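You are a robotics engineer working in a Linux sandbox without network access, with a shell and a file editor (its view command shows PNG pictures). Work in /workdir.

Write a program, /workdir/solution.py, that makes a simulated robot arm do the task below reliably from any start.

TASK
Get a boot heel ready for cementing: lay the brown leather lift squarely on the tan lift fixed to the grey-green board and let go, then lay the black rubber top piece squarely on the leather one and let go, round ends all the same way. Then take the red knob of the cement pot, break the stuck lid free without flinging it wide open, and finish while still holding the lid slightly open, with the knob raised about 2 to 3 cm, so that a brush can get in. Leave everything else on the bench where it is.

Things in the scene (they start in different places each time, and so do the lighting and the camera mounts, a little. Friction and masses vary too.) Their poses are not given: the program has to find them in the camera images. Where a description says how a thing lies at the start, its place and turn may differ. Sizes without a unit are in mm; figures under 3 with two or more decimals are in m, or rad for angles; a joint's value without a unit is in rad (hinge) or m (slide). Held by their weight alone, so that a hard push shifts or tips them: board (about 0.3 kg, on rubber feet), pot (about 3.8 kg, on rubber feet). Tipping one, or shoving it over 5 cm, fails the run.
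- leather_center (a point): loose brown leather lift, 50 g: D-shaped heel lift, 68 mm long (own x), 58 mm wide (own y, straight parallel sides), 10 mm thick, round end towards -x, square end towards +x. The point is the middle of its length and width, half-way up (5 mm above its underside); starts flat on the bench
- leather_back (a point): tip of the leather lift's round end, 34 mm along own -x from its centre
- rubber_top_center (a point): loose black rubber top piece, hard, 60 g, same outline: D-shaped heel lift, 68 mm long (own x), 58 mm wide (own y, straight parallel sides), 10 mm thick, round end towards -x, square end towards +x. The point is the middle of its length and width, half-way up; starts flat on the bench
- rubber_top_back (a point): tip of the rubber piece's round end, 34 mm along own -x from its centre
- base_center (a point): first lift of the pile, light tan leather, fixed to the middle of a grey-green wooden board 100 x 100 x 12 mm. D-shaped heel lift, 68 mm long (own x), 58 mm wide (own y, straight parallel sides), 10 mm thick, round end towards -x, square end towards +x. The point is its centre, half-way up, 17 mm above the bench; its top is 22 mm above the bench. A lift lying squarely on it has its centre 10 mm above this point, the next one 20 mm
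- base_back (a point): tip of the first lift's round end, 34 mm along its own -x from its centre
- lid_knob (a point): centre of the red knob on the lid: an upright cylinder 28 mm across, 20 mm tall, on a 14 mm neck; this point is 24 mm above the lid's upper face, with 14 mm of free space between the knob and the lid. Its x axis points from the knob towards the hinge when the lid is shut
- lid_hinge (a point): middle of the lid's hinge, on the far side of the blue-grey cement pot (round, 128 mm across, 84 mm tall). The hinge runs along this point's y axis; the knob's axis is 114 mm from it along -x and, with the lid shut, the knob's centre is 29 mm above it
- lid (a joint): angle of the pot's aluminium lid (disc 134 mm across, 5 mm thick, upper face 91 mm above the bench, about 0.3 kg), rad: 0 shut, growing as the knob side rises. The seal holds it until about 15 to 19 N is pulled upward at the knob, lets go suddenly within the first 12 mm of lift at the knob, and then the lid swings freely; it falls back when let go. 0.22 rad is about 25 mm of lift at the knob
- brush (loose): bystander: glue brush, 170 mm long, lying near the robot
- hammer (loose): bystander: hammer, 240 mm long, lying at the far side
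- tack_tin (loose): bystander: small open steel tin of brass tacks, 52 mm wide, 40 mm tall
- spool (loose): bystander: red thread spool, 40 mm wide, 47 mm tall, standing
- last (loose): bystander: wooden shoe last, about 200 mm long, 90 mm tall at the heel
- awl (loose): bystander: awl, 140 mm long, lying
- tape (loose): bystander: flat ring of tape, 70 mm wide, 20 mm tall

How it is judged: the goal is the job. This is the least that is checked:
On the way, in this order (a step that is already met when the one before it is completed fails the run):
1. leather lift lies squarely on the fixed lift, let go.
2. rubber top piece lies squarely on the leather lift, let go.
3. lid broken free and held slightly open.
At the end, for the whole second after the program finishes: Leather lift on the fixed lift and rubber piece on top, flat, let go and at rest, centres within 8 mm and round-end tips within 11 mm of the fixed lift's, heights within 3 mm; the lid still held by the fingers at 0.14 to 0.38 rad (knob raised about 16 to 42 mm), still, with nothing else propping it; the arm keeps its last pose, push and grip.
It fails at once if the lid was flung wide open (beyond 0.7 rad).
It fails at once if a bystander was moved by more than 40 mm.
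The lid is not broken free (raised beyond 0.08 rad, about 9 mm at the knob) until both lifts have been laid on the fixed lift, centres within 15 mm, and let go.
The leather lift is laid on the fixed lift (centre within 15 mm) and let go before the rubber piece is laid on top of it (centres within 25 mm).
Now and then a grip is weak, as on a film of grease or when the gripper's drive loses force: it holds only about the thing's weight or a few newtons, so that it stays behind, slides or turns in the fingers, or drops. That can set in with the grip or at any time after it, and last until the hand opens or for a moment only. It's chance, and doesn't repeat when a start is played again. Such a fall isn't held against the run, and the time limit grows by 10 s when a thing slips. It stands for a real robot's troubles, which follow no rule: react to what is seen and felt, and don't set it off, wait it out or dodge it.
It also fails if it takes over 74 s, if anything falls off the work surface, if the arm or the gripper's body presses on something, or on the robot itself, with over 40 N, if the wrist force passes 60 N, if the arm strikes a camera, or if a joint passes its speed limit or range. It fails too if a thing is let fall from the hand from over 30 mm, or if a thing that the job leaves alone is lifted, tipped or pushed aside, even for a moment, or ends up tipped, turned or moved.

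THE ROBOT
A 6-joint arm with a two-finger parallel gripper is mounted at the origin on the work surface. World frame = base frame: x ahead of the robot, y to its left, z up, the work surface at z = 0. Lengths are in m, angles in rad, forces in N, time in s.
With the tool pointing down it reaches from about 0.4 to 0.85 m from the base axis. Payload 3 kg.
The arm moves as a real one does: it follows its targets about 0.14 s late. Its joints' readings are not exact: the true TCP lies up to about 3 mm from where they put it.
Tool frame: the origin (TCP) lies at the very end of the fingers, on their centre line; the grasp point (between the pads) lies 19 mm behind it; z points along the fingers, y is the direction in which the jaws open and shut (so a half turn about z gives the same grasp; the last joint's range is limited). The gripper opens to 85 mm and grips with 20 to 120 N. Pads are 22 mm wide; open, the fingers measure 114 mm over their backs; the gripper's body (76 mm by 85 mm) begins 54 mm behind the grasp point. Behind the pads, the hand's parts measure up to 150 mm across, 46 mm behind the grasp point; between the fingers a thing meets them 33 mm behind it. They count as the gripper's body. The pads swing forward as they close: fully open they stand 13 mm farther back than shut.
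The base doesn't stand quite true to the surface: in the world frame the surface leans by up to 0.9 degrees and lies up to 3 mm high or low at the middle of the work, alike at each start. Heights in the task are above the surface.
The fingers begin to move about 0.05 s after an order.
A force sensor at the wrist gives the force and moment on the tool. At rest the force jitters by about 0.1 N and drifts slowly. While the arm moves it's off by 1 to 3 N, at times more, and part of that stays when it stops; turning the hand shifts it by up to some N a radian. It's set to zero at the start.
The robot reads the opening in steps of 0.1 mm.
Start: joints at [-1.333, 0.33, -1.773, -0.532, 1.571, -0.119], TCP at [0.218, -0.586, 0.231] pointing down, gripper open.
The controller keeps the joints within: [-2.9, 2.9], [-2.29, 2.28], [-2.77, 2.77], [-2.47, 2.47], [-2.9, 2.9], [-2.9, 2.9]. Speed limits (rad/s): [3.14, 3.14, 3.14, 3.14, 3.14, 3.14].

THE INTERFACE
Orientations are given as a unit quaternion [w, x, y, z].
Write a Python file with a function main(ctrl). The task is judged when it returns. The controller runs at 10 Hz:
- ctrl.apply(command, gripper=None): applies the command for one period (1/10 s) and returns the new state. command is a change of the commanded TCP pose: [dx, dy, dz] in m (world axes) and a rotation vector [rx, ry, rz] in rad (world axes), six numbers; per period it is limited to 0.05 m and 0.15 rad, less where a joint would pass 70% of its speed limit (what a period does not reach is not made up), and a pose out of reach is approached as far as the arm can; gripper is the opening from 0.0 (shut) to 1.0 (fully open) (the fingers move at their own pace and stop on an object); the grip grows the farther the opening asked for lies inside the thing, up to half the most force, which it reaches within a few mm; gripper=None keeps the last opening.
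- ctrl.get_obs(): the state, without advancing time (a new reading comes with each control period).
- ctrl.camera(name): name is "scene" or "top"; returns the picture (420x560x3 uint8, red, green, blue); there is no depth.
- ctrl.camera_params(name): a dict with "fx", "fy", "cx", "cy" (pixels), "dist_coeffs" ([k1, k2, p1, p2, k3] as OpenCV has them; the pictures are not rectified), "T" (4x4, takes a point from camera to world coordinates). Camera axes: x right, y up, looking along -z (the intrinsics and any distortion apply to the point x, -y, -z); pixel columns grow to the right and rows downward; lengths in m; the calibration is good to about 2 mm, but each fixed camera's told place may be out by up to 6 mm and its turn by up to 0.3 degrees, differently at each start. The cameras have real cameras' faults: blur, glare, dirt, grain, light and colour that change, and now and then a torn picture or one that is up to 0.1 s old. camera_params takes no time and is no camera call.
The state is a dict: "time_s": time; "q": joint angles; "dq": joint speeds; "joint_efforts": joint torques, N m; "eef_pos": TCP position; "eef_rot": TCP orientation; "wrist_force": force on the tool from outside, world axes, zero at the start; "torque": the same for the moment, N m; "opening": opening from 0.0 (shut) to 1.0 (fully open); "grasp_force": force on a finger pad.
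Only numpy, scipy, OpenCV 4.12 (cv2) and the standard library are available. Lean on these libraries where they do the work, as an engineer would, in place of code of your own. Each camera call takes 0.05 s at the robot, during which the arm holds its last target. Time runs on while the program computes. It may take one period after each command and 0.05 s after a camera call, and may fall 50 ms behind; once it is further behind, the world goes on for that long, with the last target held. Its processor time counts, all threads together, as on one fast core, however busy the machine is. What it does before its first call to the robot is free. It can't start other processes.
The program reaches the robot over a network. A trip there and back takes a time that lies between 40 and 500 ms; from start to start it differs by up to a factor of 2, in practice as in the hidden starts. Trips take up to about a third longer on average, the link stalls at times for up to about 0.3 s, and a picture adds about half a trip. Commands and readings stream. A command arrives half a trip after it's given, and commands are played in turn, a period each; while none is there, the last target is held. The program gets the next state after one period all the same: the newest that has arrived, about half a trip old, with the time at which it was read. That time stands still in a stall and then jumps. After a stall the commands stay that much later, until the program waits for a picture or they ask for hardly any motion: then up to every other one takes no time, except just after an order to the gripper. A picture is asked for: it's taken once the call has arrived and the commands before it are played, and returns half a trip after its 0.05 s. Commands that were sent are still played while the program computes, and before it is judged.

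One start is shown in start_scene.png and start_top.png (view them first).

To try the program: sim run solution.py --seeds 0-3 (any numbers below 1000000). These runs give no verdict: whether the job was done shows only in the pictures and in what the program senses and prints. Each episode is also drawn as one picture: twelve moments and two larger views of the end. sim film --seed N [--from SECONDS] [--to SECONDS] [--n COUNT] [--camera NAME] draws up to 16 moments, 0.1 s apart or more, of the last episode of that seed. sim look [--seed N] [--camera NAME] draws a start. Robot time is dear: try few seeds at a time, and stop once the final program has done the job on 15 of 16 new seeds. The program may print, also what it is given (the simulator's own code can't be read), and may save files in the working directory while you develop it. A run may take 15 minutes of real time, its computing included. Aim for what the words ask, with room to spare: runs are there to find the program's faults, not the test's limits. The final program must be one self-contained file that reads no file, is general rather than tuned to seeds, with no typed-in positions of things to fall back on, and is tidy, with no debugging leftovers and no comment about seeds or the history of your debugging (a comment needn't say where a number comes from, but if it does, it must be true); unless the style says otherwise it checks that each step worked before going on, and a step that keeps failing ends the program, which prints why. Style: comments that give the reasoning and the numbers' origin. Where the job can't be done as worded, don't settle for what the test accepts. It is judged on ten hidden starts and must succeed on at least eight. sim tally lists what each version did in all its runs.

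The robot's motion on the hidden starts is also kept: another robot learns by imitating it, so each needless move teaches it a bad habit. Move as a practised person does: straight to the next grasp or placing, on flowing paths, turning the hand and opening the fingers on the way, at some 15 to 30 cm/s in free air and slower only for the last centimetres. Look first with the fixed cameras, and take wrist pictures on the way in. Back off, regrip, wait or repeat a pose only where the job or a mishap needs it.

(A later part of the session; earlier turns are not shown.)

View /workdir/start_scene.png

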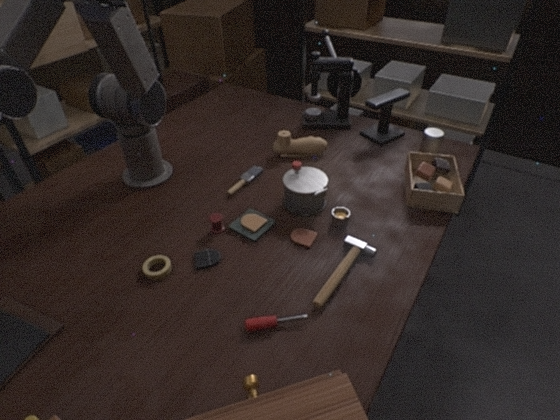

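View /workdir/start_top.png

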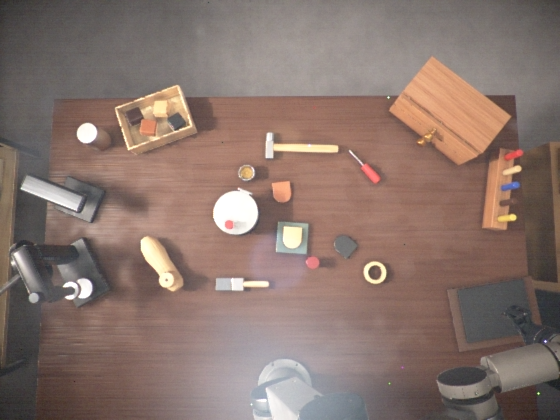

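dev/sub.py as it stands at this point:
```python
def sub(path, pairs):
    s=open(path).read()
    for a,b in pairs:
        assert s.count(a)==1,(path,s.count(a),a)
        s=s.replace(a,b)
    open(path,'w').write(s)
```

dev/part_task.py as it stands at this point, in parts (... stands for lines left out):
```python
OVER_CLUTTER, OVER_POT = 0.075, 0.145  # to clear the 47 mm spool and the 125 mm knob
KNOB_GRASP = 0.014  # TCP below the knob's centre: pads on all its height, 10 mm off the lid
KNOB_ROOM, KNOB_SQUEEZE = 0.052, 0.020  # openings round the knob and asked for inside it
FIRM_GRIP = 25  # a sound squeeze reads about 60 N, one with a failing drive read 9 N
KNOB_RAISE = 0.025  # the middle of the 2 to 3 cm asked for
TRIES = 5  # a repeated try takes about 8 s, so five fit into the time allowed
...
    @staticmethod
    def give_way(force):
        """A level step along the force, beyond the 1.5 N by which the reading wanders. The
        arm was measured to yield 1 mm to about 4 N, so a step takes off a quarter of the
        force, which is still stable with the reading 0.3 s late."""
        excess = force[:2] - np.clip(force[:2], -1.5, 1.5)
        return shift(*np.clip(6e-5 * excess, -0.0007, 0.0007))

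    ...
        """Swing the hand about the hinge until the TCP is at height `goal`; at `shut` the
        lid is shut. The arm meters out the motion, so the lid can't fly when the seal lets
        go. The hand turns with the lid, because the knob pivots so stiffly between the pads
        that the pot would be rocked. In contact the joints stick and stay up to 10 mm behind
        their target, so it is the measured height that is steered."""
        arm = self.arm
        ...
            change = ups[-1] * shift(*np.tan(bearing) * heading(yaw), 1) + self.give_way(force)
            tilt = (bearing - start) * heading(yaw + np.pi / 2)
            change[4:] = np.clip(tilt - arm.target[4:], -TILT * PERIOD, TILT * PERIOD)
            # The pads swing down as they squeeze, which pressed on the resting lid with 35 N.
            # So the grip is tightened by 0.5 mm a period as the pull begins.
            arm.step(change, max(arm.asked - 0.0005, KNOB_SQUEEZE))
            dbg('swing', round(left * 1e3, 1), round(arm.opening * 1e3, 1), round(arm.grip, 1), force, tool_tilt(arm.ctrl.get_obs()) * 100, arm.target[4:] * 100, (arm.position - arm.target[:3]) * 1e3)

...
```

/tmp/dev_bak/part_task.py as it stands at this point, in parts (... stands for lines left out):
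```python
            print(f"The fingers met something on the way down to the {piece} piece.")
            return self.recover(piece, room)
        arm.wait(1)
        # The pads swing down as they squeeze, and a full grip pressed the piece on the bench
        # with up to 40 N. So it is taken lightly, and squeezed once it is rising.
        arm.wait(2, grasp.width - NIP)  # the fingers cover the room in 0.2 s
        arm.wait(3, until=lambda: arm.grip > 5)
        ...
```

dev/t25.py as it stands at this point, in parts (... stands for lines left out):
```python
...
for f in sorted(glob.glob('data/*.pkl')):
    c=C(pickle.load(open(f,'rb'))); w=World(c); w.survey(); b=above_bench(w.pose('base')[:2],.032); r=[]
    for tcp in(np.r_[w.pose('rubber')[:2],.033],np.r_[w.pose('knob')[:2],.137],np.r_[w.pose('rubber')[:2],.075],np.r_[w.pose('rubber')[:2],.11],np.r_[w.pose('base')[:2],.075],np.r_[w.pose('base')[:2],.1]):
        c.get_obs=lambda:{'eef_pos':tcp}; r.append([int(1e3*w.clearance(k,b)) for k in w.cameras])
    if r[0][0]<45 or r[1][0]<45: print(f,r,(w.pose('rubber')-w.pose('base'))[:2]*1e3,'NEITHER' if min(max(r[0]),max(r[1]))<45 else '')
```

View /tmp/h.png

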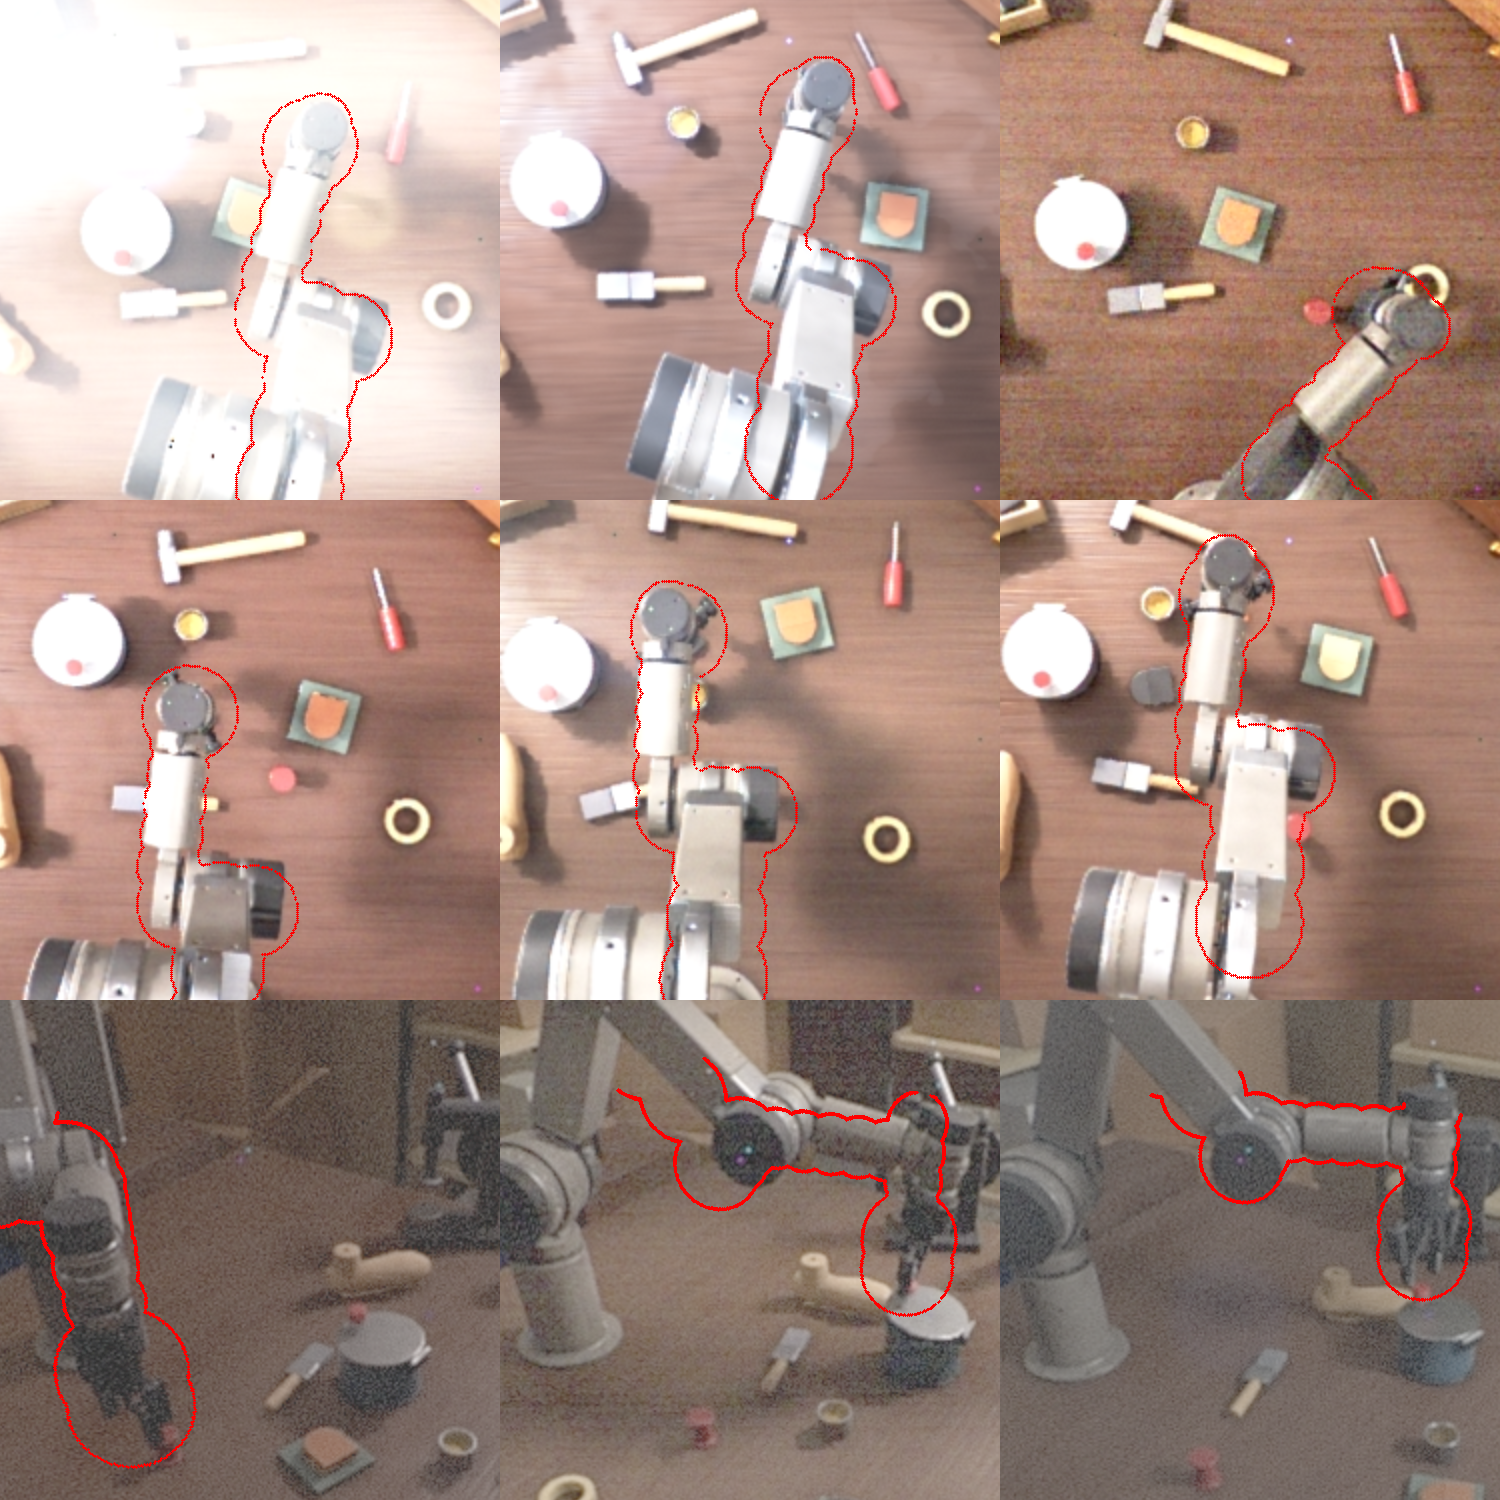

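```bash
cd /workdir && sed -i "s/c.get_obs=lambda:{'eef_pos':tcp}/c.get_obs=lambda:{'eef_pos':tcp,'q':[np.arctan2(tcp[1],tcp[0])-np.arcsin(.074\/np.hypot(*tcp[:2]))]}/" dev/t25.py && OMP_NUM_THREADS=1 python3 dev/t25.py | cut -c1-45,95-
python3 - <<'EOF'
import sys; sys.path.insert(0,'dev')
from sub import sub
sub('dev/part_task.py',[
('''            # The pads swing down as they squeeze, which pressed on the resting lid with 35 N.
            # So the grip is tightened by 0.5 mm a period as the pull begins.
''','''            # The pads swing down as they squeeze, and at rest would press on the lid with some
            # 30 N. So the grip is tightened by 0.5 mm a period as the pull begins.
'''),
('''        # The pads swing down as they squeeze, and a full grip pressed the piece on the bench
''','''        # The pads swing down as they squeeze, and a full grip presses the piece on the bench
'''),
('one with a failing drive read 9 N','one with a failing drive about 9 N'),
('''The
        arm was measured to yield 1 mm to about 4 N, so a step takes off a quarter of the
''','''The
        arm yields 1 mm to about 4 N (from trial runs), so a step takes off a quarter of the
'''),
('stay up to 10 mm behind','stay some 10 mm behind'),
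])
EOF
cat > dev/final.sh <<'EOF'
#!/bin/bash
cd /workdir; cat dev/part_vision.py dev/part_world.py dev/part_task.py | grep -v '^\s*dbg(' > solution.py
EOF
chmod +x dev/final.sh; dev/final.sh; wc solution.py; awk 'length>100{print FNR": "length}' solution.py; python3 -m pyflakes solution.py 2>&1 | head; sed -n 1,420p solution.py
```

```bash
cd /workdir && sed -n '730,$p' solution.py
```

```text
data/p011.pkl [[26, -43], [126, 181], [25, -5.9] NEITHER
data/p018.pkl [[9, -1], [40, 156], [4, 0], [0
data/p020.pkl [[30, -13], [178, 299], [32, -3.3] NEITHER
data/p022.pkl [[31, 63], [153, 356], [26, 62]
data/q21602.pkl [[4, 169], [186, 389], [-1, 13] 
data/q21981.pkl [[30, -33], [133, 179], [26, 15.1] NEITHER
data/q25067.pkl [[-38, 117], [236, 363], [-44 27. ] 
data/q29634.pkl [[15, 3], [132, 174], [13, -6 NEITHER
data/q31620.pkl [[-10, 50], [149, 354], [-15,. ] 
data/q32666.pkl [[39, 69], [222, 391], [32, 8 
data/q32835.pkl [[33, 61], [353, 565], [28, 7
data/q34473.pkl [[-31, 95], [107, 215], [-33,4.9] 
data/q45525.pkl [[37, 73], [287, 471], [29, 8] 
data/q56340.pkl [[-37, 121], [177, 381], [-42 72.7] 
 1196  7677 61443 solution.py
"""Pile two heel lifts on the fixed one, then break the cement pot's lid free and hold it ajar.

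Everything is found in a first look with the two fixed cameras. Their told poses are too
rough for the job, so on the way in to each grasp the top camera sights the arm's own wrist,
and both cameras are corrected on it. The same picture checks the piece laid before. A piece
that has slipped or lies askew is found and laid again; a knob that has slipped is taken again.
Lengths are in m, angles in rad, forces in N.
"""
from collections import namedtuple
from functools import partial
from itertools import product, zip_longest

import cv2
import numpy as np
from scipy.optimize import least_squares, linprog
from scipy.spatial.transform import Rotation
from scipy.special import expit

cv2.setNumThreads(1)  # all threads' time is charged, so more of them gain nothing

# ------------------------------------------------------------------ sizes (m)
# From the task's description.
LIFT_LENGTH, LIFT_WIDTH, LIFT_THICK = 0.068, 0.058, 0.010
BOARD_SIDE, BOARD_TOP, BASE_TOP = 0.100, 0.012, 0.022
POT_RADIUS, LID_RADIUS, LID_TOP, LID_THICK = 0.064, 0.067, 0.091, 0.005
KNOB_RADIUS, KNOB_TALL, KNOB_HEIGHT = 0.014, 0.020, 0.115
HINGE_BACK, HINGE_DOWN = 0.114, 0.029  # the hinge as seen from the knob's centre
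JAW_MAX = 0.085
# Measured in the cameras' pictures.
KNOB_OFF_CENTRE = 0.0435  # from the lid's centre
CAP_RADIUS, CAP_FACE = 0.031, 0.028  # the round grey cap on top of the wrist; its flat part
CAP_ABOVE_TCP = 0.289
# The bench leans alike at each start; measured by touching it with the fingertips.
BENCH_Z, BENCH_SLOPE = 0.0011, np.array([-0.002, 0.013])


class Failure(Exception):
    """A step that cannot be brought off; its text says why."""


# ------------------------------------------------------------------- geometry
def above_bench(xy, height):
    """World points that lie `height` above the bench at xy."""
    return np.concatenate([xy, (BENCH_Z + xy @ BENCH_SLOPE + height)[..., None]], axis=-1)


def heading(angle):
    return np.stack([np.cos(angle), np.sin(angle)], axis=-1)


def distance(places, place):
    """Level distance from each of the places to one place or pose."""
    return np.linalg.norm(places[..., :2] - place[:2], axis=-1)


def wrap(angle):
    return (angle + np.pi) % (2 * np.pi) - np.pi


def placed(points, pose):
    """Points of a thing's own frame, for the thing at pose = (x, y, yaw)."""
    c, s = heading(pose[2])
    return np.asarray(points) @ [[c, s], [-s, c]] + pose[:2]


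def tilted(tilt):
    """The rotation about a level axis that is given by its rotation vector's x and y."""
    return Rotation.from_rotvec([*tilt, 0])


def in_space(points, up, pose, rest):
    """World points for a lift's own points, `up` above its underside. The lift lies at
    pose = (x, y, yaw) with rest = (tilt, height of its underside's centre)."""
    flat = placed(points, [0, 0, pose[2]])
    return tilted(rest[0]).apply(np.insert(flat, 2, up, axis=-1)) + above_bench(pose[:2], rest[1])


def circle(radius, corners=24):
    return radius * heading(np.linspace(0, 2 * np.pi, corners, endpoint=False))


def rectangle(length, width):
    return np.array([[1, 1], [-1, 1], [-1, -1], [1, -1]]) * [length / 2, width / 2]


def inside(points, outline):
    """How far each point lies inside a convex outline (negative: outside)."""
    corners = cv2.convexHull(np.float32(outline))[:, 0].astype(float)
    sides = np.roll(corners, -1, axis=0) - corners
    normals = sides[:, ::-1] * [-1, 1] / np.linalg.norm(sides, axis=1, keepdims=True)
    return (points @ normals.T - np.sum(corners * normals, axis=1)).min(axis=-1)


BOARD = rectangle(BOARD_SIDE, BOARD_SIDE)
LIFT = np.vstack([
    rectangle(LIFT_LENGTH, LIFT_WIDTH)[[3, 0]],
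    LIFT_WIDTH / 2 * heading(np.linspace(0.5, 1.5, 13) * np.pi)
    - [(LIFT_LENGTH - LIFT_WIDTH) / 2, 0]])


def prism(outline, bottom, top):
    """An upright solid as two convex patches: its silhouette, then its upper face."""
    face = above_bench(outline, top)
    return [np.vstack([above_bench(outline, bottom), face]), face]


def board_patches(pose):
    return (prism(placed(BOARD, pose), 0, BOARD_TOP)
            + prism(placed(LIFT, pose), BOARD_TOP, BASE_TOP))


def lift_patches(pose):
    return prism(placed(LIFT, pose), 0, LIFT_THICK)


def pot_patches(centre):
    return [prism(circle(POT_RADIUS) + centre[:2], 0, LID_TOP - LID_THICK)[0],
            prism(circle(LID_RADIUS, 32) + centre[:2], LID_TOP - LID_THICK, LID_TOP)[0]]


def knob_patch(centre):
    return prism(circle(KNOB_RADIUS, 16) + centre[:2],
                 KNOB_HEIGHT - KNOB_TALL / 2, KNOB_HEIGHT + KNOB_TALL / 2)[0]


def tool_turn(state):
    return Rotation.from_quat(state["eef_rot"], scalar_first=True)


def tool_tilt(state):
    """How the tool leans from straight down, as `tilted` takes it."""
    lean = Rotation.align_vectors(tool_turn(state).apply([0, 0, 1]), [0, 0, -1])[0]
    return lean.as_rotvec()[:2]


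# --------------------------------------------------------------------- vision
CELL = 0.003  # plan views have about the top camera's own resolution
# The part of the bench that the arm can work on with the tool pointing down.
PLAN = np.stack(np.meshgrid(np.arange(0.27, 0.87, CELL), np.arange(-0.45, 0.48, CELL),
                            indexing="ij"), axis=-1)
YAWS = np.arange(24) * np.pi / 12  # 15 degree steps move a lift's corners by 2 cells at most

# How a thing differs from what lies around it, as weights on the channels
# (lightness, red over green, green over blue). The bench is red-brown. The top camera
# often clips the leather's red, so only the scene camera is asked for that.
CONTRAST = {
    "board": {"top": (0, -1, 0), "scene": (0, -1, 0)},
    "base": {"top": (0.5, 0.2, 0.3), "scene": (0.4, 0.3, 0.3)},
    "leather": {"top": (0.5, 0, 0.5), "scene": (0.35, 0.3, 0.35)},
    "rubber": {"top": (-0.35, -0.5, -0.15), "scene": (-0.3, -0.55, -0.15)},
    "lid": {"top": (0.5, -0.5, 0), "scene": (0.5, -0.5, 0)},
    "knob": {"top": (-0.2, 0.8, 0), "scene": (0, 1, 0)},
}


class Camera:
    """A fixed camera: its latest picture, undistorted, and its pose as best known."""

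    def __init__(self, name, params):
        self.name = name
        self.matrix = np.array([[params["fx"], 0, params["cx"]],
                                [0, params["fy"], params["cy"]], [0, 0, 1]])
        self.undistortion = cv2.initUndistortRectifyMap(
            self.matrix, np.asarray(params["dist_coeffs"]), None, self.matrix,
            (560, 420), cv2.CV_32FC1)
        self.told = np.asarray(params["T"])
        self.picture = None
        self.correct(np.zeros(6))

    def correct(self, error):
        """Take the camera to be off its told pose by a shift and a rotation vector."""
        self.position = self.told[:3, 3] + error[:3]
        axes = cv2.Rodrigues(np.array(error[3:]))[0] @ self.told[:3, :3] * [1, -1, -1]
        self.projection = self.matrix @ axes.T

    def project(self, points):
        rays = (points - self.position) @ self.projection.T
        return rays[..., :2] / rays[..., 2:]

    def locate(self, pixel, height):
        """The place (x, y) seen at a pixel, for a point `height` above the bench."""
        ray = np.linalg.solve(self.projection, [*pixel, 1])
        up = np.r_[-BENCH_SLOPE, 1]
        return (self.position + ray * (BENCH_Z + height - self.position @ up) / (ray @ up))[:2]

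    def silhouette(self, patches, margin=0):
        """Mask of the pixels that the patches cover, and `margin` more round them."""
        mask = np.zeros(self.picture.shape[:2], np.uint8)
        for patch in patches:
            cv2.fillConvexPoly(mask, cv2.convexHull(np.int32(self.project(patch) + 0.5)), 1)
        grow = cv2.getStructuringElement(cv2.MORPH_ELLIPSE, (2 * margin + 1,) * 2)
        return cv2.dilate(mask, grow) > 0

    def develop(self, frames):
        """Average frames against grain. In logarithms exposure and shadow change only
        the lightness, not the two colour channels; adding 20 tames the darkest grain."""
        mean = cv2.remap(np.mean(frames, axis=0, dtype=np.float32), *self.undistortion,
                         cv2.INTER_CUBIC, borderMode=cv2.BORDER_REPLICATE)
        red, green, blue = cv2.split(np.log(np.maximum(mean, 0) + 20))
        self.picture = cv2.merge([(red + green + blue) / 3, red - green, green - blue])

    def sample(self, picture, points):
        """A picture's channels at a grid of world points."""
        return cv2.remap(picture, np.float32(self.project(points)), None,
                         cv2.INTER_LINEAR, borderMode=cv2.BORDER_REPLICATE)

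    def edges(self, height, grid=PLAN):
        """Plan view of edges at a height: (convergence, strength) for each channel.
        Gradients are scaled to about 1 once they stand out from the grain, so that a
        whole faint outline counts for more than a glaring piece of one."""
        plan = cv2.GaussianBlur(self.sample(self.picture, above_bench(grid, height)), (0, 0), 1.0)
        across, down = cv2.Sobel(plan, -1, 1, 0), cv2.Sobel(plan, -1, 0, 1)
        size = np.sqrt(across ** 2 + down ** 2)
        grain = np.median(size[::3, ::3], axis=(0, 1))
        scale = np.sqrt(size ** 2 + (3 * grain) ** 2 + 1e-4)
        convergence = -(cv2.Sobel(across / scale, -1, 1, 0, ksize=1)
                        + cv2.Sobel(down / scale, -1, 0, 1, ksize=1)) / 2
        return convergence, size / scale


def stencil(outline):
    """A filled outline as a smooth-edged filter kernel."""
    reach = int(np.linalg.norm(outline, axis=1).max() / CELL) + 2
    cells = np.moveaxis(np.mgrid[-reach:reach + 1, -reach:reach + 1], 0, -1)
    return np.float32(np.clip(inside(cells, outline / CELL) + 0.5, 0, 1))


def outline_match(convergence, camera, thing, outline, yaws=(0,)):
    """For each yaw and place, the share of the outline that has the thing's contrast.
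    By the divergence theorem that is one filter over the outline's area."""
    wanted = convergence @ np.float32(CONTRAST[thing][camera.name])
    cells_round = cv2.arcLength(np.float32(outline), True) / CELL
    return np.array([cv2.filter2D(wanted, -1, stencil(placed(outline, [0, 0, yaw])))
                     for yaw in yaws]) / cells_round


def best_match(grid, matches, allowed):
    """Where the cameras' matches are best together: ({camera: (x, y, yaw)}, {camera: match}).
    Uncorrected cameras disagree by up to 15 mm, so each may differ by 2 cells."""
    peaks = [match.max(axis=0) for match in matches.values()]
    joint = np.mean([0.9 * cv2.dilate(p, np.ones((5, 5))) + 0.1 * p for p in peaks], axis=0)
    row, col = np.unravel_index(np.where(allowed, joint, -1).argmax(), joint.shape)
    near = np.s_[max(row - 3, 0):row + 4, max(col - 3, 0):col + 4]
    local = {camera: np.array([m[near].ravel() for m in match])
             for camera, match in matches.items()}
    turn = np.argmax(sum(m.max(axis=1) for m in local.values()))
    places = grid[near].reshape(-1, 2)
    return ({camera: np.r_[places[m[turn].argmax()], YAWS[turn]] for camera, m in local.items()},
            {camera: m[turn].max() for camera, m in local.items()})


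def scatter(misfit):
    return np.cov(misfit.T) + 1e-5 * np.eye(3)


def weigh(misfit, robust):
    """Weights for a fit: (for the channels, for the pixels). Weighing the channels by their
    own misfit discounts shadows; a robust fit discounts odd pixels too (glints, neighbours)."""
    whiten = np.linalg.cholesky(np.linalg.inv(scatter(misfit)))
    return whiten, (1 + robust * np.sum((misfit @ whiten) ** 2, axis=1, keepdims=True) / 5) ** -0.5


class Patchwork:
    """Explains a part of a picture as convex patches, each of one unknown colour and
    drawn over the ones before. Behind them lies an evenly shaded background, which is
    plain unless an earlier picture is given as its `backdrop`."""

    def __init__(self, camera, mask, backdrop=None):
        self.camera = camera
        self.pixels = np.float64(np.argwhere(mask)[:, ::-1])
        self.colours = camera.picture[mask] - camera.picture[mask].mean(axis=0)
        self.backdrop = 0 if backdrop is None else backdrop[mask] - backdrop[mask].mean(axis=0)
        ramps = (self.pixels - self.pixels.mean(axis=0)) / self.pixels.std(axis=0)
        self.shading = np.c_[np.ones(len(ramps)), ramps]

    def misfit(self, patches, swell=0.0):
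        """What is left of each pixel's colour once the best colours are taken away.
        `swell` (pixels) grows the patches, as blur and bloom do to bright things."""
        bare, shares = np.ones((len(self.pixels), 1)), []
        for patch in reversed(patches):
            cover = expit(2 * (inside(self.pixels, self.camera.project(patch)) + swell))[:, None]
            shares.append(bare * cover)
            bare = bare * (1 - cover)
        basis = np.hstack(shares + [bare * self.shading])
        wanted = self.colours - bare * self.backdrop
        normal = basis.T @ basis + 0.01 * np.eye(basis.shape[1])  # a patch may be out of sight
        return wanted - basis @ np.linalg.solve(normal, basis.T @ wanted)

    def cost(self, patches):
        """Log of the colour scatter left unexplained: the lower, the likelier."""
        return np.linalg.slogdet(scatter(self.misfit(patches)))[1]


def refine(camera, draw, pose, region=None, margin=4, backdrop=None):
    """Fit pose = (x, y) or (x, y, yaw) so that the patches draw(pose) explain the
    picture, to a fraction of a pixel."""
    units = np.array([0.001, 0.001, 0.03])[:len(pose)]  # each moves an edge by about 1 mm
    swell = 0.0
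    for count in range(5):
        work = Patchwork(camera, camera.silhouette((region or draw)(pose), margin), backdrop)
        whiten, trust = weigh(work.misfit(draw(pose), swell), robust=count > 0)

        def residuals(x):  # counted from 10, as the solver's trial steps are relative
            left = work.misfit(draw(pose + (x[1:] - 10) * units), swell + (x[0] - 10) / 3)
            return (left @ whiten * trust).ravel()

        x = least_squares(residuals, np.full(len(pose) + 1, 10.0), method="lm",
                          diff_step=0.002, xtol=0.002, ftol=1e-3, max_nfev=40).x - 10
        pose, swell = pose + x[1:] * units, np.clip(swell + x[0] / 3, -1, 1)
        if count and np.abs(x[1:]).max() < 0.3:
            break
    return pose


def sectors(bearings, count):
    """Each bearing's shares in so many overlapping sectors of the circle."""
    width = 2 * np.pi / count
    return np.maximum(1 - abs(wrap(bearings - width * np.arange(count))) / width, 0)


def find_cap(camera, backdrop, point):
    """The pixel at the middle of the wrist's cap, expected at a world point, or None.
    The cap is a plain face in a rounded rim that catches the light on one side, which
    pulls a one-colour fit up to 4 mm aside. So the colours of the rim, and of the arm and
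    its shadow round it, are left free to change with the bearing from the middle."""
    expected = camera.project(point)
    scale = np.linalg.norm(camera.project(point + [0.001, 0, 0]) - expected) / 0.001
    # The face's shading, and the rim's difference from it, are held small; the rest is free.
    damping = np.sqrt(np.r_[0.01, 1, 1, [0.3] * 8, [0.01] * 10])

    def model(middle, margin):
        """misfit(centre, trust) for the pixels within `margin` of a cap at `middle`."""
        mask = cv2.circle(np.zeros(backdrop.shape[:2], np.uint8), np.int32(middle + 0.5),
                          round(CAP_RADIUS * scale + margin), 1, -1) > 0
        pixels = np.argwhere(mask)[:, ::-1]
        colours, behind = (p[mask] - p[mask].mean(axis=0) for p in (camera.picture, backdrop))
        spokes = (pixels - middle) / (CAP_RADIUS * scale)
        bearings = np.arctan2(spokes[:, 1:], spokes[:, :1])
        on_rim, around = sectors(bearings, 8), sectors(bearings, 10)

        def misfit(centre, trust=1.0):
            radii = np.linalg.norm(pixels - centre, axis=1, keepdims=True)
            face, cap = (expit(2 * (r * scale - radii)) for r in (CAP_FACE, CAP_RADIUS))
            basis = np.hstack([cap, cap * spokes, (cap - face) * on_rim, (1 - cap) * around])
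            basis = np.vstack([trust * basis, np.diag(damping)])
            wanted = np.pad(trust * (colours - (1 - cap) * behind), ((0, len(damping)), (0, 0)))
            return wanted - basis @ np.linalg.solve(basis.T @ basis, basis.T @ wanted)

        return misfit

    # Try places all over the cameras' stated error; a real cap fits clearly best at one.
    trials = expected + np.mgrid[-4:5, -4:5].reshape(2, -1).T * 0.003 * scale
    misfit = model(expected, 7)
    costs = [np.linalg.slogdet(scatter(misfit(trial)))[1] for trial in trials]
    centre = trials[np.argmin(costs)]
    for count in range(3):
        misfit = model(centre, 2.5)
        whiten, trust = weigh(misfit(centre)[:-len(damping)], robust=count > 0)
        centre = least_squares(lambda c: (misfit(c, trust) @ whiten).ravel(), centre,
                               method="lm", xtol=1e-4, max_nfev=40).x
    clear = np.median(costs) - min(costs) > 0.35  # in trial pictures it led by 0.5 and more
    return centre if clear and np.linalg.norm(centre - expected) < 0.015 * scale else None


# ---------------------------------------------------------------- world model
PIECES = ("leather", "rubber")  # in the order of laying
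PILE_TOP = {"leather": BASE_TOP, "rubber": BASE_TOP + LIFT_THICK}  # what each is laid on
LIFT_REACH = 0.045  # from a lift's centre to its corners
FIT_ERROR = {"top": 0.0007, "scene": 0.0015}  # the scene camera is darker and looks aslant
CAMERA_ERROR = np.repeat([0.003, np.radians(0.15)], 3)  # half of the stated bounds
MIN_MATCH = 0.2  # true outlines scored about 0.3 and more in trial pictures
MIN_LIKENESS = 0.3  # a lift that had moved scored 0.44 and more, an absent one 0.23 at most
# A lift counts as square well inside the job's 8 and 11 mm, as an offset can read 40% short.
SQUARE_CENTRE, SQUARE_TIP = 0.004, 0.006
# The arm as a string of balls, sized from pictures: (ahead, left, up) from the TCP, and radius.
ARM = np.array([(0, 0, up, 0.07) for up in (0.05, 0.1)]  # the hand
               + [(0, 0, up, 0.04) for up in (0.15, 0.19, 0.23, 0.27)]  # the wrist
               + [(-back, 0, 0.23, 0.04) for back in (0.04, 0.08, 0.12, 0.16, 0.2)]  # its link
               + [(-0.245, -right, 0.23, 0.055) for right in (0.02, 0.07, 0.115)]  # the next joint
               + [(-back, -0.075, back, 0.055) for back in (0.3, 0.35, 0.4)])  # the forearm


class Sighting:
    """A thing's pose as pixels, so that it gains from each correction of the cameras."""

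    def __init__(self, poses, height, weights=None):
        self.height = height
        self.weights = [(weights[camera] if weights else 1) / FIT_ERROR[camera.name] ** 2
                        for camera in poses]
        self.pixels = {camera: camera.project(above_bench(pose[:2], height))
                       for camera, pose in poses.items()}
        self.yaws = {camera: pose[2] if len(pose) > 2 else 0.0 for camera, pose in poses.items()}

    def pose_in(self, camera):
        return np.r_[camera.locate(self.pixels[camera], self.height), self.yaws[camera]]

    @property
    def pose(self):
        poses = np.array([self.pose_in(camera) for camera in self.pixels])
        poses[:, 2] = poses[0, 2] + wrap(poses[:, 2] - poses[0, 2])
        return np.average(poses, axis=0, weights=self.weights)


def within_reach(places):
    radius = np.linalg.norm(places[..., :2], axis=-1)
    return (0.38 < radius) & (radius < 0.85)  # stated as about 0.4 to 0.85 m


def window(centre, reach):
    """The part of the plan view within `reach` of a place."""
    row, col = np.int32((centre[:2] - PLAN[0, 0]) / CELL)
    cells = int(reach / CELL)
    return PLAN[max(row - cells, 0):row + cells + 1, max(col - cells, 0):col + cells + 1]


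class World:
    """What the two cameras tell about the things on the bench."""

    def __init__(self, ctrl):
        self.ctrl = ctrl
```

```text
        hinge = above_bench(placed([HINGE_BACK - KNOB_OFF_CENTRE, 0], [*centre[:2], knob[2]]),
                            KNOB_HEIGHT - HINGE_DOWN)
        axis = np.r_[heading(knob[2] + np.pi / 2), 0]
        body, lid = pot_patches(centre)
        angles = np.arange(0, 0.45, 0.01)
        lids = [Rotation.from_rotvec(angle * axis).apply(lid - hinge) + hinge for angle in angles]
        # The fingers, and the wider linkage above them, hide a part of the lid.
        state = self.ctrl.get_obs()
        hand = [tool_turn(state).apply(list(product(*box))) + state["eef_pos"]
                for box in (([-0.017, 0.017], [-0.033, 0.033], [-0.05, 0.012]),
                            ([-0.025, 0.025], [-0.065, 0.065], [-0.15, -0.04]))]
        work = Patchwork(self.scene, self.scene.silhouette(lids, 3) & ~self.scene.silhouette(hand))
        costs = [work.cost([body, raised]) for raised in lids]
        rises = HINGE_BACK * np.sin(angles) - HINGE_DOWN * (1 - np.cos(angles))
        if np.interp(expected, rises, costs) < min(costs) + 0.15:
            return expected
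        return rises[np.argmin(costs)]


# --------------------------------------------------------------------- motion
PERIOD = 0.1
SPEED, CLIMB, TURN = 0.28, 0.2, 1.4  # m/s across, m/s up and down, rad/s (1.5 is the limit)
TILT, MAX_TILT = 0.4, 0.5  # rad/s and rad; tilting swings the whole forearm
CLOSING_IN = 0.07  # m/s for the last centimetres
EASE = np.array([1, 3, 4, 3, 1]) / 12  # spreads a change of speed over 0.4 s
BRISK = np.array([1, 2, 1]) / 4  # the same over 0.2 s, for short moves
NEAREST = 0.44  # the elbow folds nearly to its stop at 0.4 m from the base
WRIST_RANGE = 2.84  # the last joint stops at 2.9 rad


def pad_setback(opening):
    """How far the fingertips stand behind the TCP: 13 mm when fully open, as stated.
    They swing on an arc, for which the power is an estimate."""
    return 0.013 * (opening / JAW_MAX) ** 2.5


def shift(x=0.0, y=0.0, z=0.0):
    """A change of pose without a turn."""
    return np.array([x, y, z, 0, 0, 0])


def backwards(pose):
    """The change of pose that draws the tool back by 1 along its own axis."""
    return shift(*tilted(pose[4:]).apply([0, 0, 1]))


def profile(periods, ease):
    """Shares of a move for each period: a steady pace with eased ends."""
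    count = max(int(np.ceil(periods)), 1)
    return np.convolve(np.ones(count) / count, ease)


class Arm:
    """The arm with its tool pointing down. A pose is (x, y, z, yaw, tilt x, tilt y). The
    yaw, that of the tool's x axis, is counted on through whole turns, as the last joint's
    range is limited. The tilt is zero except for the lid and for a piece that leans."""

    def __init__(self, ctrl):
        self.ctrl = ctrl
        state = ctrl.get_obs()
        position, joints = state["eef_pos"], state["q"]
        self.target = np.r_[position, joints[0] - joints[5], 0, 0]  # holds for a downward tool
        self.asked = JAW_MAX  # the opening last asked for
        # The wrist lies to one side of the plane in which the first joint turns the arm.
        self.side = position[:2] @ heading(joints[0] + np.pi / 2)

    position = property(lambda self: self.ctrl.get_obs()["eef_pos"])
    force = property(lambda self: self.ctrl.get_obs()["wrist_force"])
    opening = property(lambda self: self.ctrl.get_obs()["opening"] * JAW_MAX)
    grip = property(lambda self: self.ctrl.get_obs()["grasp_force"])

    def first_joint(self, place):
        return np.arctan2(place[1], place[0]) - np.arcsin(self.side / np.hypot(*place[:2]))

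    def yaws(self, place, yaw):
        """Those of yaw's whole turns that the last joint can reach at a place."""
        turns = yaw + 2 * np.pi * np.arange(-2, 3)
        return list(turns[np.abs(self.first_joint(place) - turns) < WRIST_RANGE])

    def step(self, change, opening=None):
        goal = self.target + change
        spin = Rotation.from_euler("z", change[3])
        turn = tilted(goal[4:]) * spin * tilted(self.target[4:]).inv()
        order = None
        if opening not in (None, self.asked):
            self.asked, order = opening, opening / JAW_MAX
        self.ctrl.apply(np.r_[change[:3], turn.as_rotvec()], order)
        self.target = goal

    def run(self, changes, opening=None, stop=lambda: False):
        """Play a move. Returns False if `stop` cut it short; then the arm brakes gently."""
        for change in changes:
            self.step(change, opening)
            if stop():
                if np.linalg.norm(change[:3]) > 0.01:
                    for share in (0.6, 0.25):
                        self.step(share * change)
                return False
        return True

    def wait(self, periods, opening=None, until=lambda: False):
        """Hold still for at most so many periods. Returns whether `until` came true."""
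        return not self.run(np.zeros((periods, 6)), opening, until)

    def descend(self, goal, stop):
        """The last centimetres down to a grasp. Any sideways correction comes first,
        because the joints take most of a second to make up small errors."""
        move = goal - self.target
        down = (move @ backwards(goal)) * backwards(goal)
        legs = (np.outer(profile(np.linalg.norm(down) / CLOSING_IN / PERIOD, BRISK), down),
                np.outer(profile(np.linalg.norm(move[4:]) / TILT / PERIOD, BRISK), move - down))
        return self.run(map(sum, zip_longest(*legs, fillvalue=0)), stop=stop)

    def resync(self):
        """At the end of a move: if the controller has cut it short, count on from where
        the arm really is. Otherwise it is then within about 4 mm and still closing in."""
        if np.linalg.norm(self.position - self.target[:3]) > 0.008:
            self.target = np.r_[self.position, self.target[3:]]

    def relax(self):
        """After a move in contact: bring the target back to where the joints have stuck,
        so that they don't break loose and creep after it later, and come to rest."""
        stuck = np.r_[self.position, self.target[3], tool_tilt(self.ctrl.get_obs())]
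        self.run(np.outer(BRISK, stuck - self.target))
        self.wait(2)

    def travel(self, goal, height, opening=None, after=0.06, stop=lambda: False):
        """Up to `height`, across while turning, and down to the goal, as one flowing
        move: each leg gathers speed while the one before it slows down. The fingers are
        set to `opening` once the target has moved on by `after`."""
        start = self.target
        climb, fall = max(height - start[2], 0), max(height - goal[2], 0)
        across = goal - start - shift(z=climb - fall)
        seconds = max(np.linalg.norm(across[:3]) / SPEED,
                      abs(across[3]) / TURN + np.linalg.norm(across[4:]) / TILT)
        shares = profile(seconds / PERIOD, EASE)
        middle = np.outer(shares, across)
        # Where the straight line would pass too near the base, bow it outwards.
        done = np.r_[0, np.cumsum(shares)]
        line = start[:2] + np.outer(done, across[:2])
        radii = np.linalg.norm(line, axis=1)
        bow = max(min(NEAREST, radii[0], radii[-1]) - radii.min(), 0)
        middle[:, :2] += np.diff(line * (bow * np.sin(np.pi * done) / radii)[:, None], axis=0)

        def vertical(rise):
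            return np.outer(profile(abs(rise) / CLIMB / PERIOD, EASE), shift(z=rise))

        changes = np.zeros((0, 6))
        for leg in filter(np.any, (vertical(climb), middle, vertical(-fall))):
            overlap = min(len(changes), len(EASE) - 1)
            changes = np.vstack([changes, np.zeros((len(leg) - overlap, 6))])
            changes[-len(leg):] += leg
        moved = np.cumsum(np.linalg.norm(changes[:, :3], axis=1))
        first, second = np.split(changes, [min(np.searchsorted(moved, after), len(changes) - 1)])
        return self.run(first, stop=stop) and self.run(second, opening, stop)


# -------------------------------------------------------------------- the job
TIP_CLEARANCE = 0.003  # fingertips over what lies below: the TCP may be that far out
JAW_ROOM = 0.009  # on each side of a lift; about four times the calibrated error
NIP, SQUEEZE = 0.003, 0.014  # openings asked for inside a lift; a full grip sinks in 5 mm
HOVER = 0.035  # the look on the way in is taken this far above a grasp
OVER_CLUTTER, OVER_POT = 0.075, 0.145  # to clear the 47 mm spool and the 125 mm knob
KNOB_GRASP = 0.014  # TCP below the knob's centre: pads on all its height, 10 mm off the lid
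KNOB_ROOM, KNOB_SQUEEZE = 0.052, 0.020  # openings round the knob and asked for inside it
FIRM_GRIP = 25  # a sound squeeze reads about 60 N, one with a failing drive about 9 N
KNOB_RAISE = 0.025  # the middle of the 2 to 3 cm asked for
TRIES = 5  # a repeated try takes about 8 s, so five fit into the time allowed

# Tool poses for taking and setting down, the width held, and how much of the piece's
# edge the pads cover.
Grasp = namedtuple("Grasp", "pick place width purchase")


class Job:
    def __init__(self, ctrl):
        self.arm, self.world = Arm(ctrl), World(ctrl)

    def run(self):
        """Do the job. Returns how far the knob is raised."""
        self.world.survey()
        tries = dict.fromkeys(PIECES, 0)
        laid = None  # a piece that was let go and is still to be looked at
        while True:
            piece = next((p for p in PIECES if not self.world.is_square(p)), None)
            # The look on the way in to each grasp also checks the step before it, which
            # costs no detour. It corrects the cameras, so the grasp is then worked out anew.
            if piece:
                choice = self.choose_grasp(piece)
                grasp = self.grasp(piece, *choice)
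                self.approach(grasp.pick, grasp.width + 2 * JAW_ROOM)
            else:
                self.approach(self.knob_grasp(), KNOB_ROOM)
            if laid and not self.check_laid(laid):
                laid = None
                continue
            if not piece:
                return self.open_lid()
            tries[piece] += 1
            if tries[piece] > TRIES:
                raise Failure(f"the {piece} piece is not square on the pile after {TRIES} tries")
            laid = piece if self.lay(piece, self.grasp(piece, *choice)) else None

    # ---- getting about

    def go(self, goal, **options):
        """Travel as low as is safe: a slipping piece then has less far to fall."""
        start = self.arm.target
        if distance(np.linspace(start, goal, 20), self.world.pose("lid")).min() < LID_RADIUS + 0.07:
            height = OVER_POT  # the fingers and a piece between them reach out 60 mm
        elif distance(start, goal) < 0.02 and abs(goal[3] - start[3]) < 0.5:
            height = max(start[2], goal[2]) + 0.005  # only a small shift
        else:
            height = OVER_CLUTTER
        return self.arm.travel(goal, height, **options)

    def approach(self, pose, opening):
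        """Go to just above a grasp and correct the cameras on the wrist there."""
        self.go(pose + HOVER * backwards(pose), opening=min(opening, JAW_MAX))
        self.arm.wait(1)  # the arm runs 0.14 s late, and the picture may be 0.1 s old
        # The first sighting is worth a few pictures. Without any, a piece may be laid some
        # mm off, but that shows when it is checked, and the next approach brings a new chance.
        for _ in range(TRIES):
            if self.world.sight_wrist() or self.world.caps:
                break
        else:
            print("The wrist was not seen clearly; going on with the cameras as they were told.")
        self.arm.resync()

    def step_aside(self, place, angle):
        """Swing the arm, empty, round the base and out of the cameras' view of a place.
        It goes to the right, where the bench is free and the pot is not."""
        spot = NEAREST * heading(np.arctan2(place[1], place[0]) - angle)
        middle = self.arm.first_joint(spot)
        yaw = np.clip(self.arm.target[3], middle - WRIST_RANGE, middle + WRIST_RANGE)
        self.go(np.r_[spot, OVER_POT, yaw, 0, 0])
        self.arm.wait(1)

    # ---- the lifts

    def grasp(self, piece, quarter, pick_yaw, place_yaw):
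        """The poses for taking a piece and setting it down, with the tool so many
        quarter turns from the piece's axis: even is across it, odd is end to end."""
        pose, base = self.world.pose(piece), self.world.pose("base")
        # Across, the pads sit on the straight sides (from -5 mm on), near the centre of mass.
        width, held = (LIFT_LENGTH, [0, 0]) if quarter % 2 else (LIFT_WIDTH, [0.007, 0])
        rest = self.world.rest(piece, pose)
        # The fingertips, 22 mm wide and 14 mm thick, must clear what they pass as they close.
        jaws, along = heading(np.array([quarter + 1, quarter]) * np.pi / 2)
        sweep = in_space([held + side * out * jaws + edge * along for side in (-1, 1)
                          for out in width / 2 + np.linspace(0.003, JAW_ROOM + 0.015, 5)
                          for edge in (-0.012, 0, 0.012)], 0, pose, rest)
        below = self.world.floor(piece, sweep[:, :2]) + above_bench(pose[:2], 0)[2]
        tips = max((below - sweep[:, 2]).max(), 0) + TIP_CLEARANCE
        tcp = tips - pad_setback(width)
        tilt = rest[0] * MAX_TILT / max(np.linalg.norm(rest[0]), MAX_TILT)
        pick = in_space(held, tcp, pose, rest)
        place = above_bench(placed(held, base), PILE_TOP[piece] + tcp)
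        return Grasp(np.r_[pick, pick_yaw, tilt], np.r_[place, place_yaw, 0, 0],
                     width, purchase=LIFT_THICK - tips)

    def crowding(self, pose, width, clutter):
        """How deep (m) the open hand at this pose, with 3 mm to spare, would reach into
        the pot and the clutter. At its widest it stands 33 mm beyond each pad, which the
        pot is tall enough to meet; at the height of the spool's top it is about 27 mm."""
        def depths(points, thickness, beyond):
            hand = rectangle(thickness, width + 2 * (JAW_ROOM + beyond))
            return np.maximum(inside(points, placed(hand, pose[[0, 1, 3]])) + 0.003, 0)

        pot = depths(circle(LID_RADIUS, 48) + self.world.pose("lid")[:2], 0.04, 0.033).max()
        # The mean of the deepest 8 cells, so that specks in the picture count little.
        return pot + np.sort(depths(clutter, 0.03, 0.027))[-8:].sum() / 8

    def choose_grasp(self, piece):
        """The quickest grasp that is roomy and within the wrist's range at both ends.
        Costs are in seconds of turning; 1 mm of crowding or lost purchase counts as one."""
        pose, base = self.world.pose(piece), self.world.pose("base")
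        clutter = self.world.clutter_places()
        options = []
        for quarter in range(4):
            for pick in self.arm.yaws(pose, pose[2] + quarter * np.pi / 2):
                for place in self.arm.yaws(base, base[2] + quarter * np.pi / 2):
                    grasp = self.grasp(piece, quarter, pick, place)
                    cost = (abs(pick - self.arm.target[3]) + abs(place - pick)) / TURN
                    cost += 4 * (quarter % 2)  # a round end gives the less sure hold
                    cost += 1000 * (self.crowding(grasp.pick, grasp.width, clutter)
                                    + self.crowding(grasp.place, grasp.width, clutter[:0])
                                    + 2 * (LIFT_THICK - TIP_CLEARANCE - grasp.purchase))
                    options.append((cost, (quarter, pick, place)))
        if not options or not within_reach(pose):
            raise Failure(f"the {piece} piece lies out of reach")
        return min(options)[1]

    def lay(self, piece, grasp):
        """From above a piece: take it, carry it to the pile, set it down and let go.
        Returns False if it was lost on the way; it has then been found again."""
        arm = self.arm
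        room, squeeze = min(grasp.width + 2 * JAW_ROOM, JAW_MAX), grasp.width - SQUEEZE

        def lost():  # the fingers have shut to where they were asked
            return arm.opening < squeeze + 0.002 and arm.grip < 1

        unloaded = arm.force[2]
        if not arm.descend(grasp.pick, stop=lambda: arm.force[2] > unloaded + 8):
            print(f"The fingers met something on the way down to the {piece} piece.")
            return self.recover(piece, room)
        arm.wait(1)
        # The pads swing down as they squeeze, and a full grip presses the piece on the bench
        # with up to 40 N. So it is taken lightly, and squeezed once it is rising.
        arm.wait(2, grasp.width - NIP)  # the fingers cover the room in 0.2 s
        arm.wait(3, until=lambda: arm.grip > 5)
        carried = self.go(grasp.place + shift(z=0.009), opening=squeeze, after=0.02, stop=lost)
        if not (carried and self.set_down(grasp, lost)):
            print(f"The {piece} piece slipped from the fingers.")
            return self.recover(piece, room)
        arm.wait(2, room)
        self.world.assume_laid(piece)
        return True

    def set_down(self, grasp, lost):
        """Lower the piece until the pile is felt. Contact was measured at 10 to 25 N a mm
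        and is felt 0.3 s late, so the last 3 mm are taken at 5 mm/s. A piece that has slid
        in the fingers touches sooner; 1 mm past its place it is let go in any case."""
        arm = self.arm
        forces = [arm.force[2]]
        while (gap := arm.target[2] - grasp.place[2]) > -0.001:
            arm.step(shift(z=-0.0013 if gap > 0.0035 else -0.0005))
            if lost():
                return False
            if arm.force[2] > np.median(forces) + 3:  # above the reading's drift in motion
                break
            forces.append(arm.force[2])
        return True

    def recover(self, piece, room):
        """Open the hand, get it out of the way and find where the piece lies now."""
        place = self.arm.position[:2]
        self.arm.wait(2, room)
        for angle in (0.5, 1.0):
            self.step_aside(place, angle)
            if self.world.search(piece, place):
                break
        else:
            raise Failure(f"cannot find the {piece} piece again")
        # Falling rubber may have knocked the leather; that shows unless it lies on top.
        apart = distance(self.world.pose(piece), self.world.pose("base"))
        if piece == "rubber" and apart > LIFT_LENGTH:
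            self.world.inspect_pile("leather")
        return False

    def check_laid(self, piece):
        """Whether the piece is seen to lie square. If not, its true pose is now known."""
        if not self.world.inspect_pile(piece):
            base = self.world.pose("base")
            self.step_aside(base, 0.5)
            if not self.world.search(piece, base):
                raise Failure(f"cannot see the {piece} piece that was laid")
            return False
        if not self.world.is_square(piece):
            print(f"The {piece} piece is not square; laying it again.")
        return self.world.is_square(piece)

    # ---- the lid

    def knob_grasp(self):
        """Jaws along the hinge, so that the knob can pivot between the pads if the hand's
        turn does not quite match the lid's."""
        knob = self.world.knob_pose()
        yaws = self.arm.yaws(knob, knob[2]) + self.arm.yaws(knob, knob[2] + np.pi)
        return np.r_[above_bench(knob[:2], KNOB_HEIGHT - KNOB_GRASP),
                     min(yaws, key=lambda yaw: abs(yaw - self.arm.target[3])), 0, 0]

    def open_lid(self):
        """From above the knob: take it, break the seal, and stay holding the lid ajar.
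        Returns how far the knob is raised."""
        arm = self.arm
        limit = arm.force[2] + 10
        for _ in range(TRIES):
            if not arm.descend(self.knob_grasp(), stop=lambda: arm.force[2] > limit):
                raise Failure("the fingers met something on the way down to the knob")
            unloaded = self.close_on_knob()
            shut = arm.position[2]
            self.swing_lid(shut, shut + KNOB_RAISE, unloaded)
            arm.relax()
            # A slipping knob can't be felt, as the free lid weighs less than the force
            # reading drifts; so the lid's angle is checked in a picture.
            raised = self.world.knob_rise(arm.position[2] - shut) if self.holds_knob() else 0
            if abs(raised - KNOB_RAISE) < 0.007 and arm.grip > FIRM_GRIP:
                return raised
            print("The knob slipped or is held weakly; taking it again.")
            slid_to = arm.position[2] - raised
            self.swing_lid(slid_to, slid_to, unloaded)  # let the lid down, not fall
            arm.wait(2, KNOB_ROOM)
        raise Failure(f"the lid could not be held open in {TRIES} tries")

    def close_on_knob(self):
        """Close at 3 cm/s. The pot will not give way, so if one pad touches early, the hand
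        moves over by half the gap that is left. Returns the force reading with no load."""
        arm = self.arm
        jaws = heading(arm.target[3] + np.pi / 2)
        unloaded, centred = arm.force, False
        for _ in range(15):
            arm.wait(1, max(arm.asked - 0.003, 2 * KNOB_RADIUS))
            off = arm.opening / 2 - KNOB_RADIUS
            if off < 0.001:
                break
            if arm.grip < 0.5:
                unloaded = arm.force
            elif not centred:
                side = np.sign((arm.force - unloaded)[:2] @ jaws)
                centred = arm.run(np.outer(BRISK, shift(*side * off * jaws)))
        return unloaded

    def holds_knob(self):
        return self.arm.opening > KNOB_SQUEEZE + 0.002

    @staticmethod
    def give_way(force):
        """A level step along the force, beyond the 1.5 N by which the reading wanders. The
        arm yields 1 mm to about 4 N (from trial runs), so a step takes off a quarter of the
        force, which is still stable with the reading 0.3 s late."""
        excess = force[:2] - np.clip(force[:2], -1.5, 1.5)
        return shift(*np.clip(6e-5 * excess, -0.0007, 0.0007))

    def swing_lid(self, shut, goal, unloaded):
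        """Swing the hand about the hinge until the TCP is at height `goal`; at `shut` the
        lid is shut. The arm meters out the motion, so the lid can't fly when the seal lets
        go. The hand turns with the lid, because the knob pivots so stiffly between the pads
        that the pot would be rocked. In contact the joints stick and stay some 10 mm behind
        their target, so it is the measured height that is steered."""
        arm = self.arm
        yaw = self.world.knob_pose()[2]
        over_hinge = HINGE_DOWN - KNOB_GRASP  # the TCP's height, with the lid shut
        radius = np.hypot(HINGE_BACK, over_hinge)
        ups = []
        for _ in range(50):
            left, force = goal - arm.position[2], arm.force - unloaded
            under_way = sum(ups[-3:])  # orders of the last 0.3 s do not show in the reading yet
            if max(abs(left), abs(under_way)) < 0.0015 or not self.holds_knob():
                return
            if left < 0 and force[2] > 12:  # on the way down: the lid is shut
                return
            if force[2] < -35:  # the seal needs 19 N at most; 37 N would lift the pot
                raise Failure("the lid does not come free")
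            ups.append(np.clip(0.3 * (left - under_way), -0.0015, 0.0015))
            rise = max(arm.position[2] - shut, 0)
            rise += np.clip(under_way, -rise, rise)  # no turning ahead while the seal holds
            start, bearing = np.arcsin(np.array([over_hinge, over_hinge + rise]) / radius)
            change = ups[-1] * shift(*np.tan(bearing) * heading(yaw), 1) + self.give_way(force)
            tilt = (bearing - start) * heading(yaw + np.pi / 2)
            change[4:] = np.clip(tilt - arm.target[4:], -TILT * PERIOD, TILT * PERIOD)
            # The pads swing down as they squeeze, and at rest would press on the lid with some
            # 30 N. So the grip is tightened by 0.5 mm a period as the pull begins.
            arm.step(change, max(arm.asked - 0.0005, KNOB_SQUEEZE))


def main(ctrl):
    job = Job(ctrl)
    try:
        raised = job.run()
    except Failure as failure:
        print(f"Stopped: {failure}.")
        return
    for piece in PIECES:
        centre, tip = 1000 * job.world.offsets(piece)
        print(f"The {piece} piece was seen off by {centre:.1f} mm (centre), {tip:.1f} mm (tip).")
    print(f"Done at {ctrl.get_obs()['time_s']:.1f} s, holding the knob {1000 * raised:.0f} mm up.")
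```

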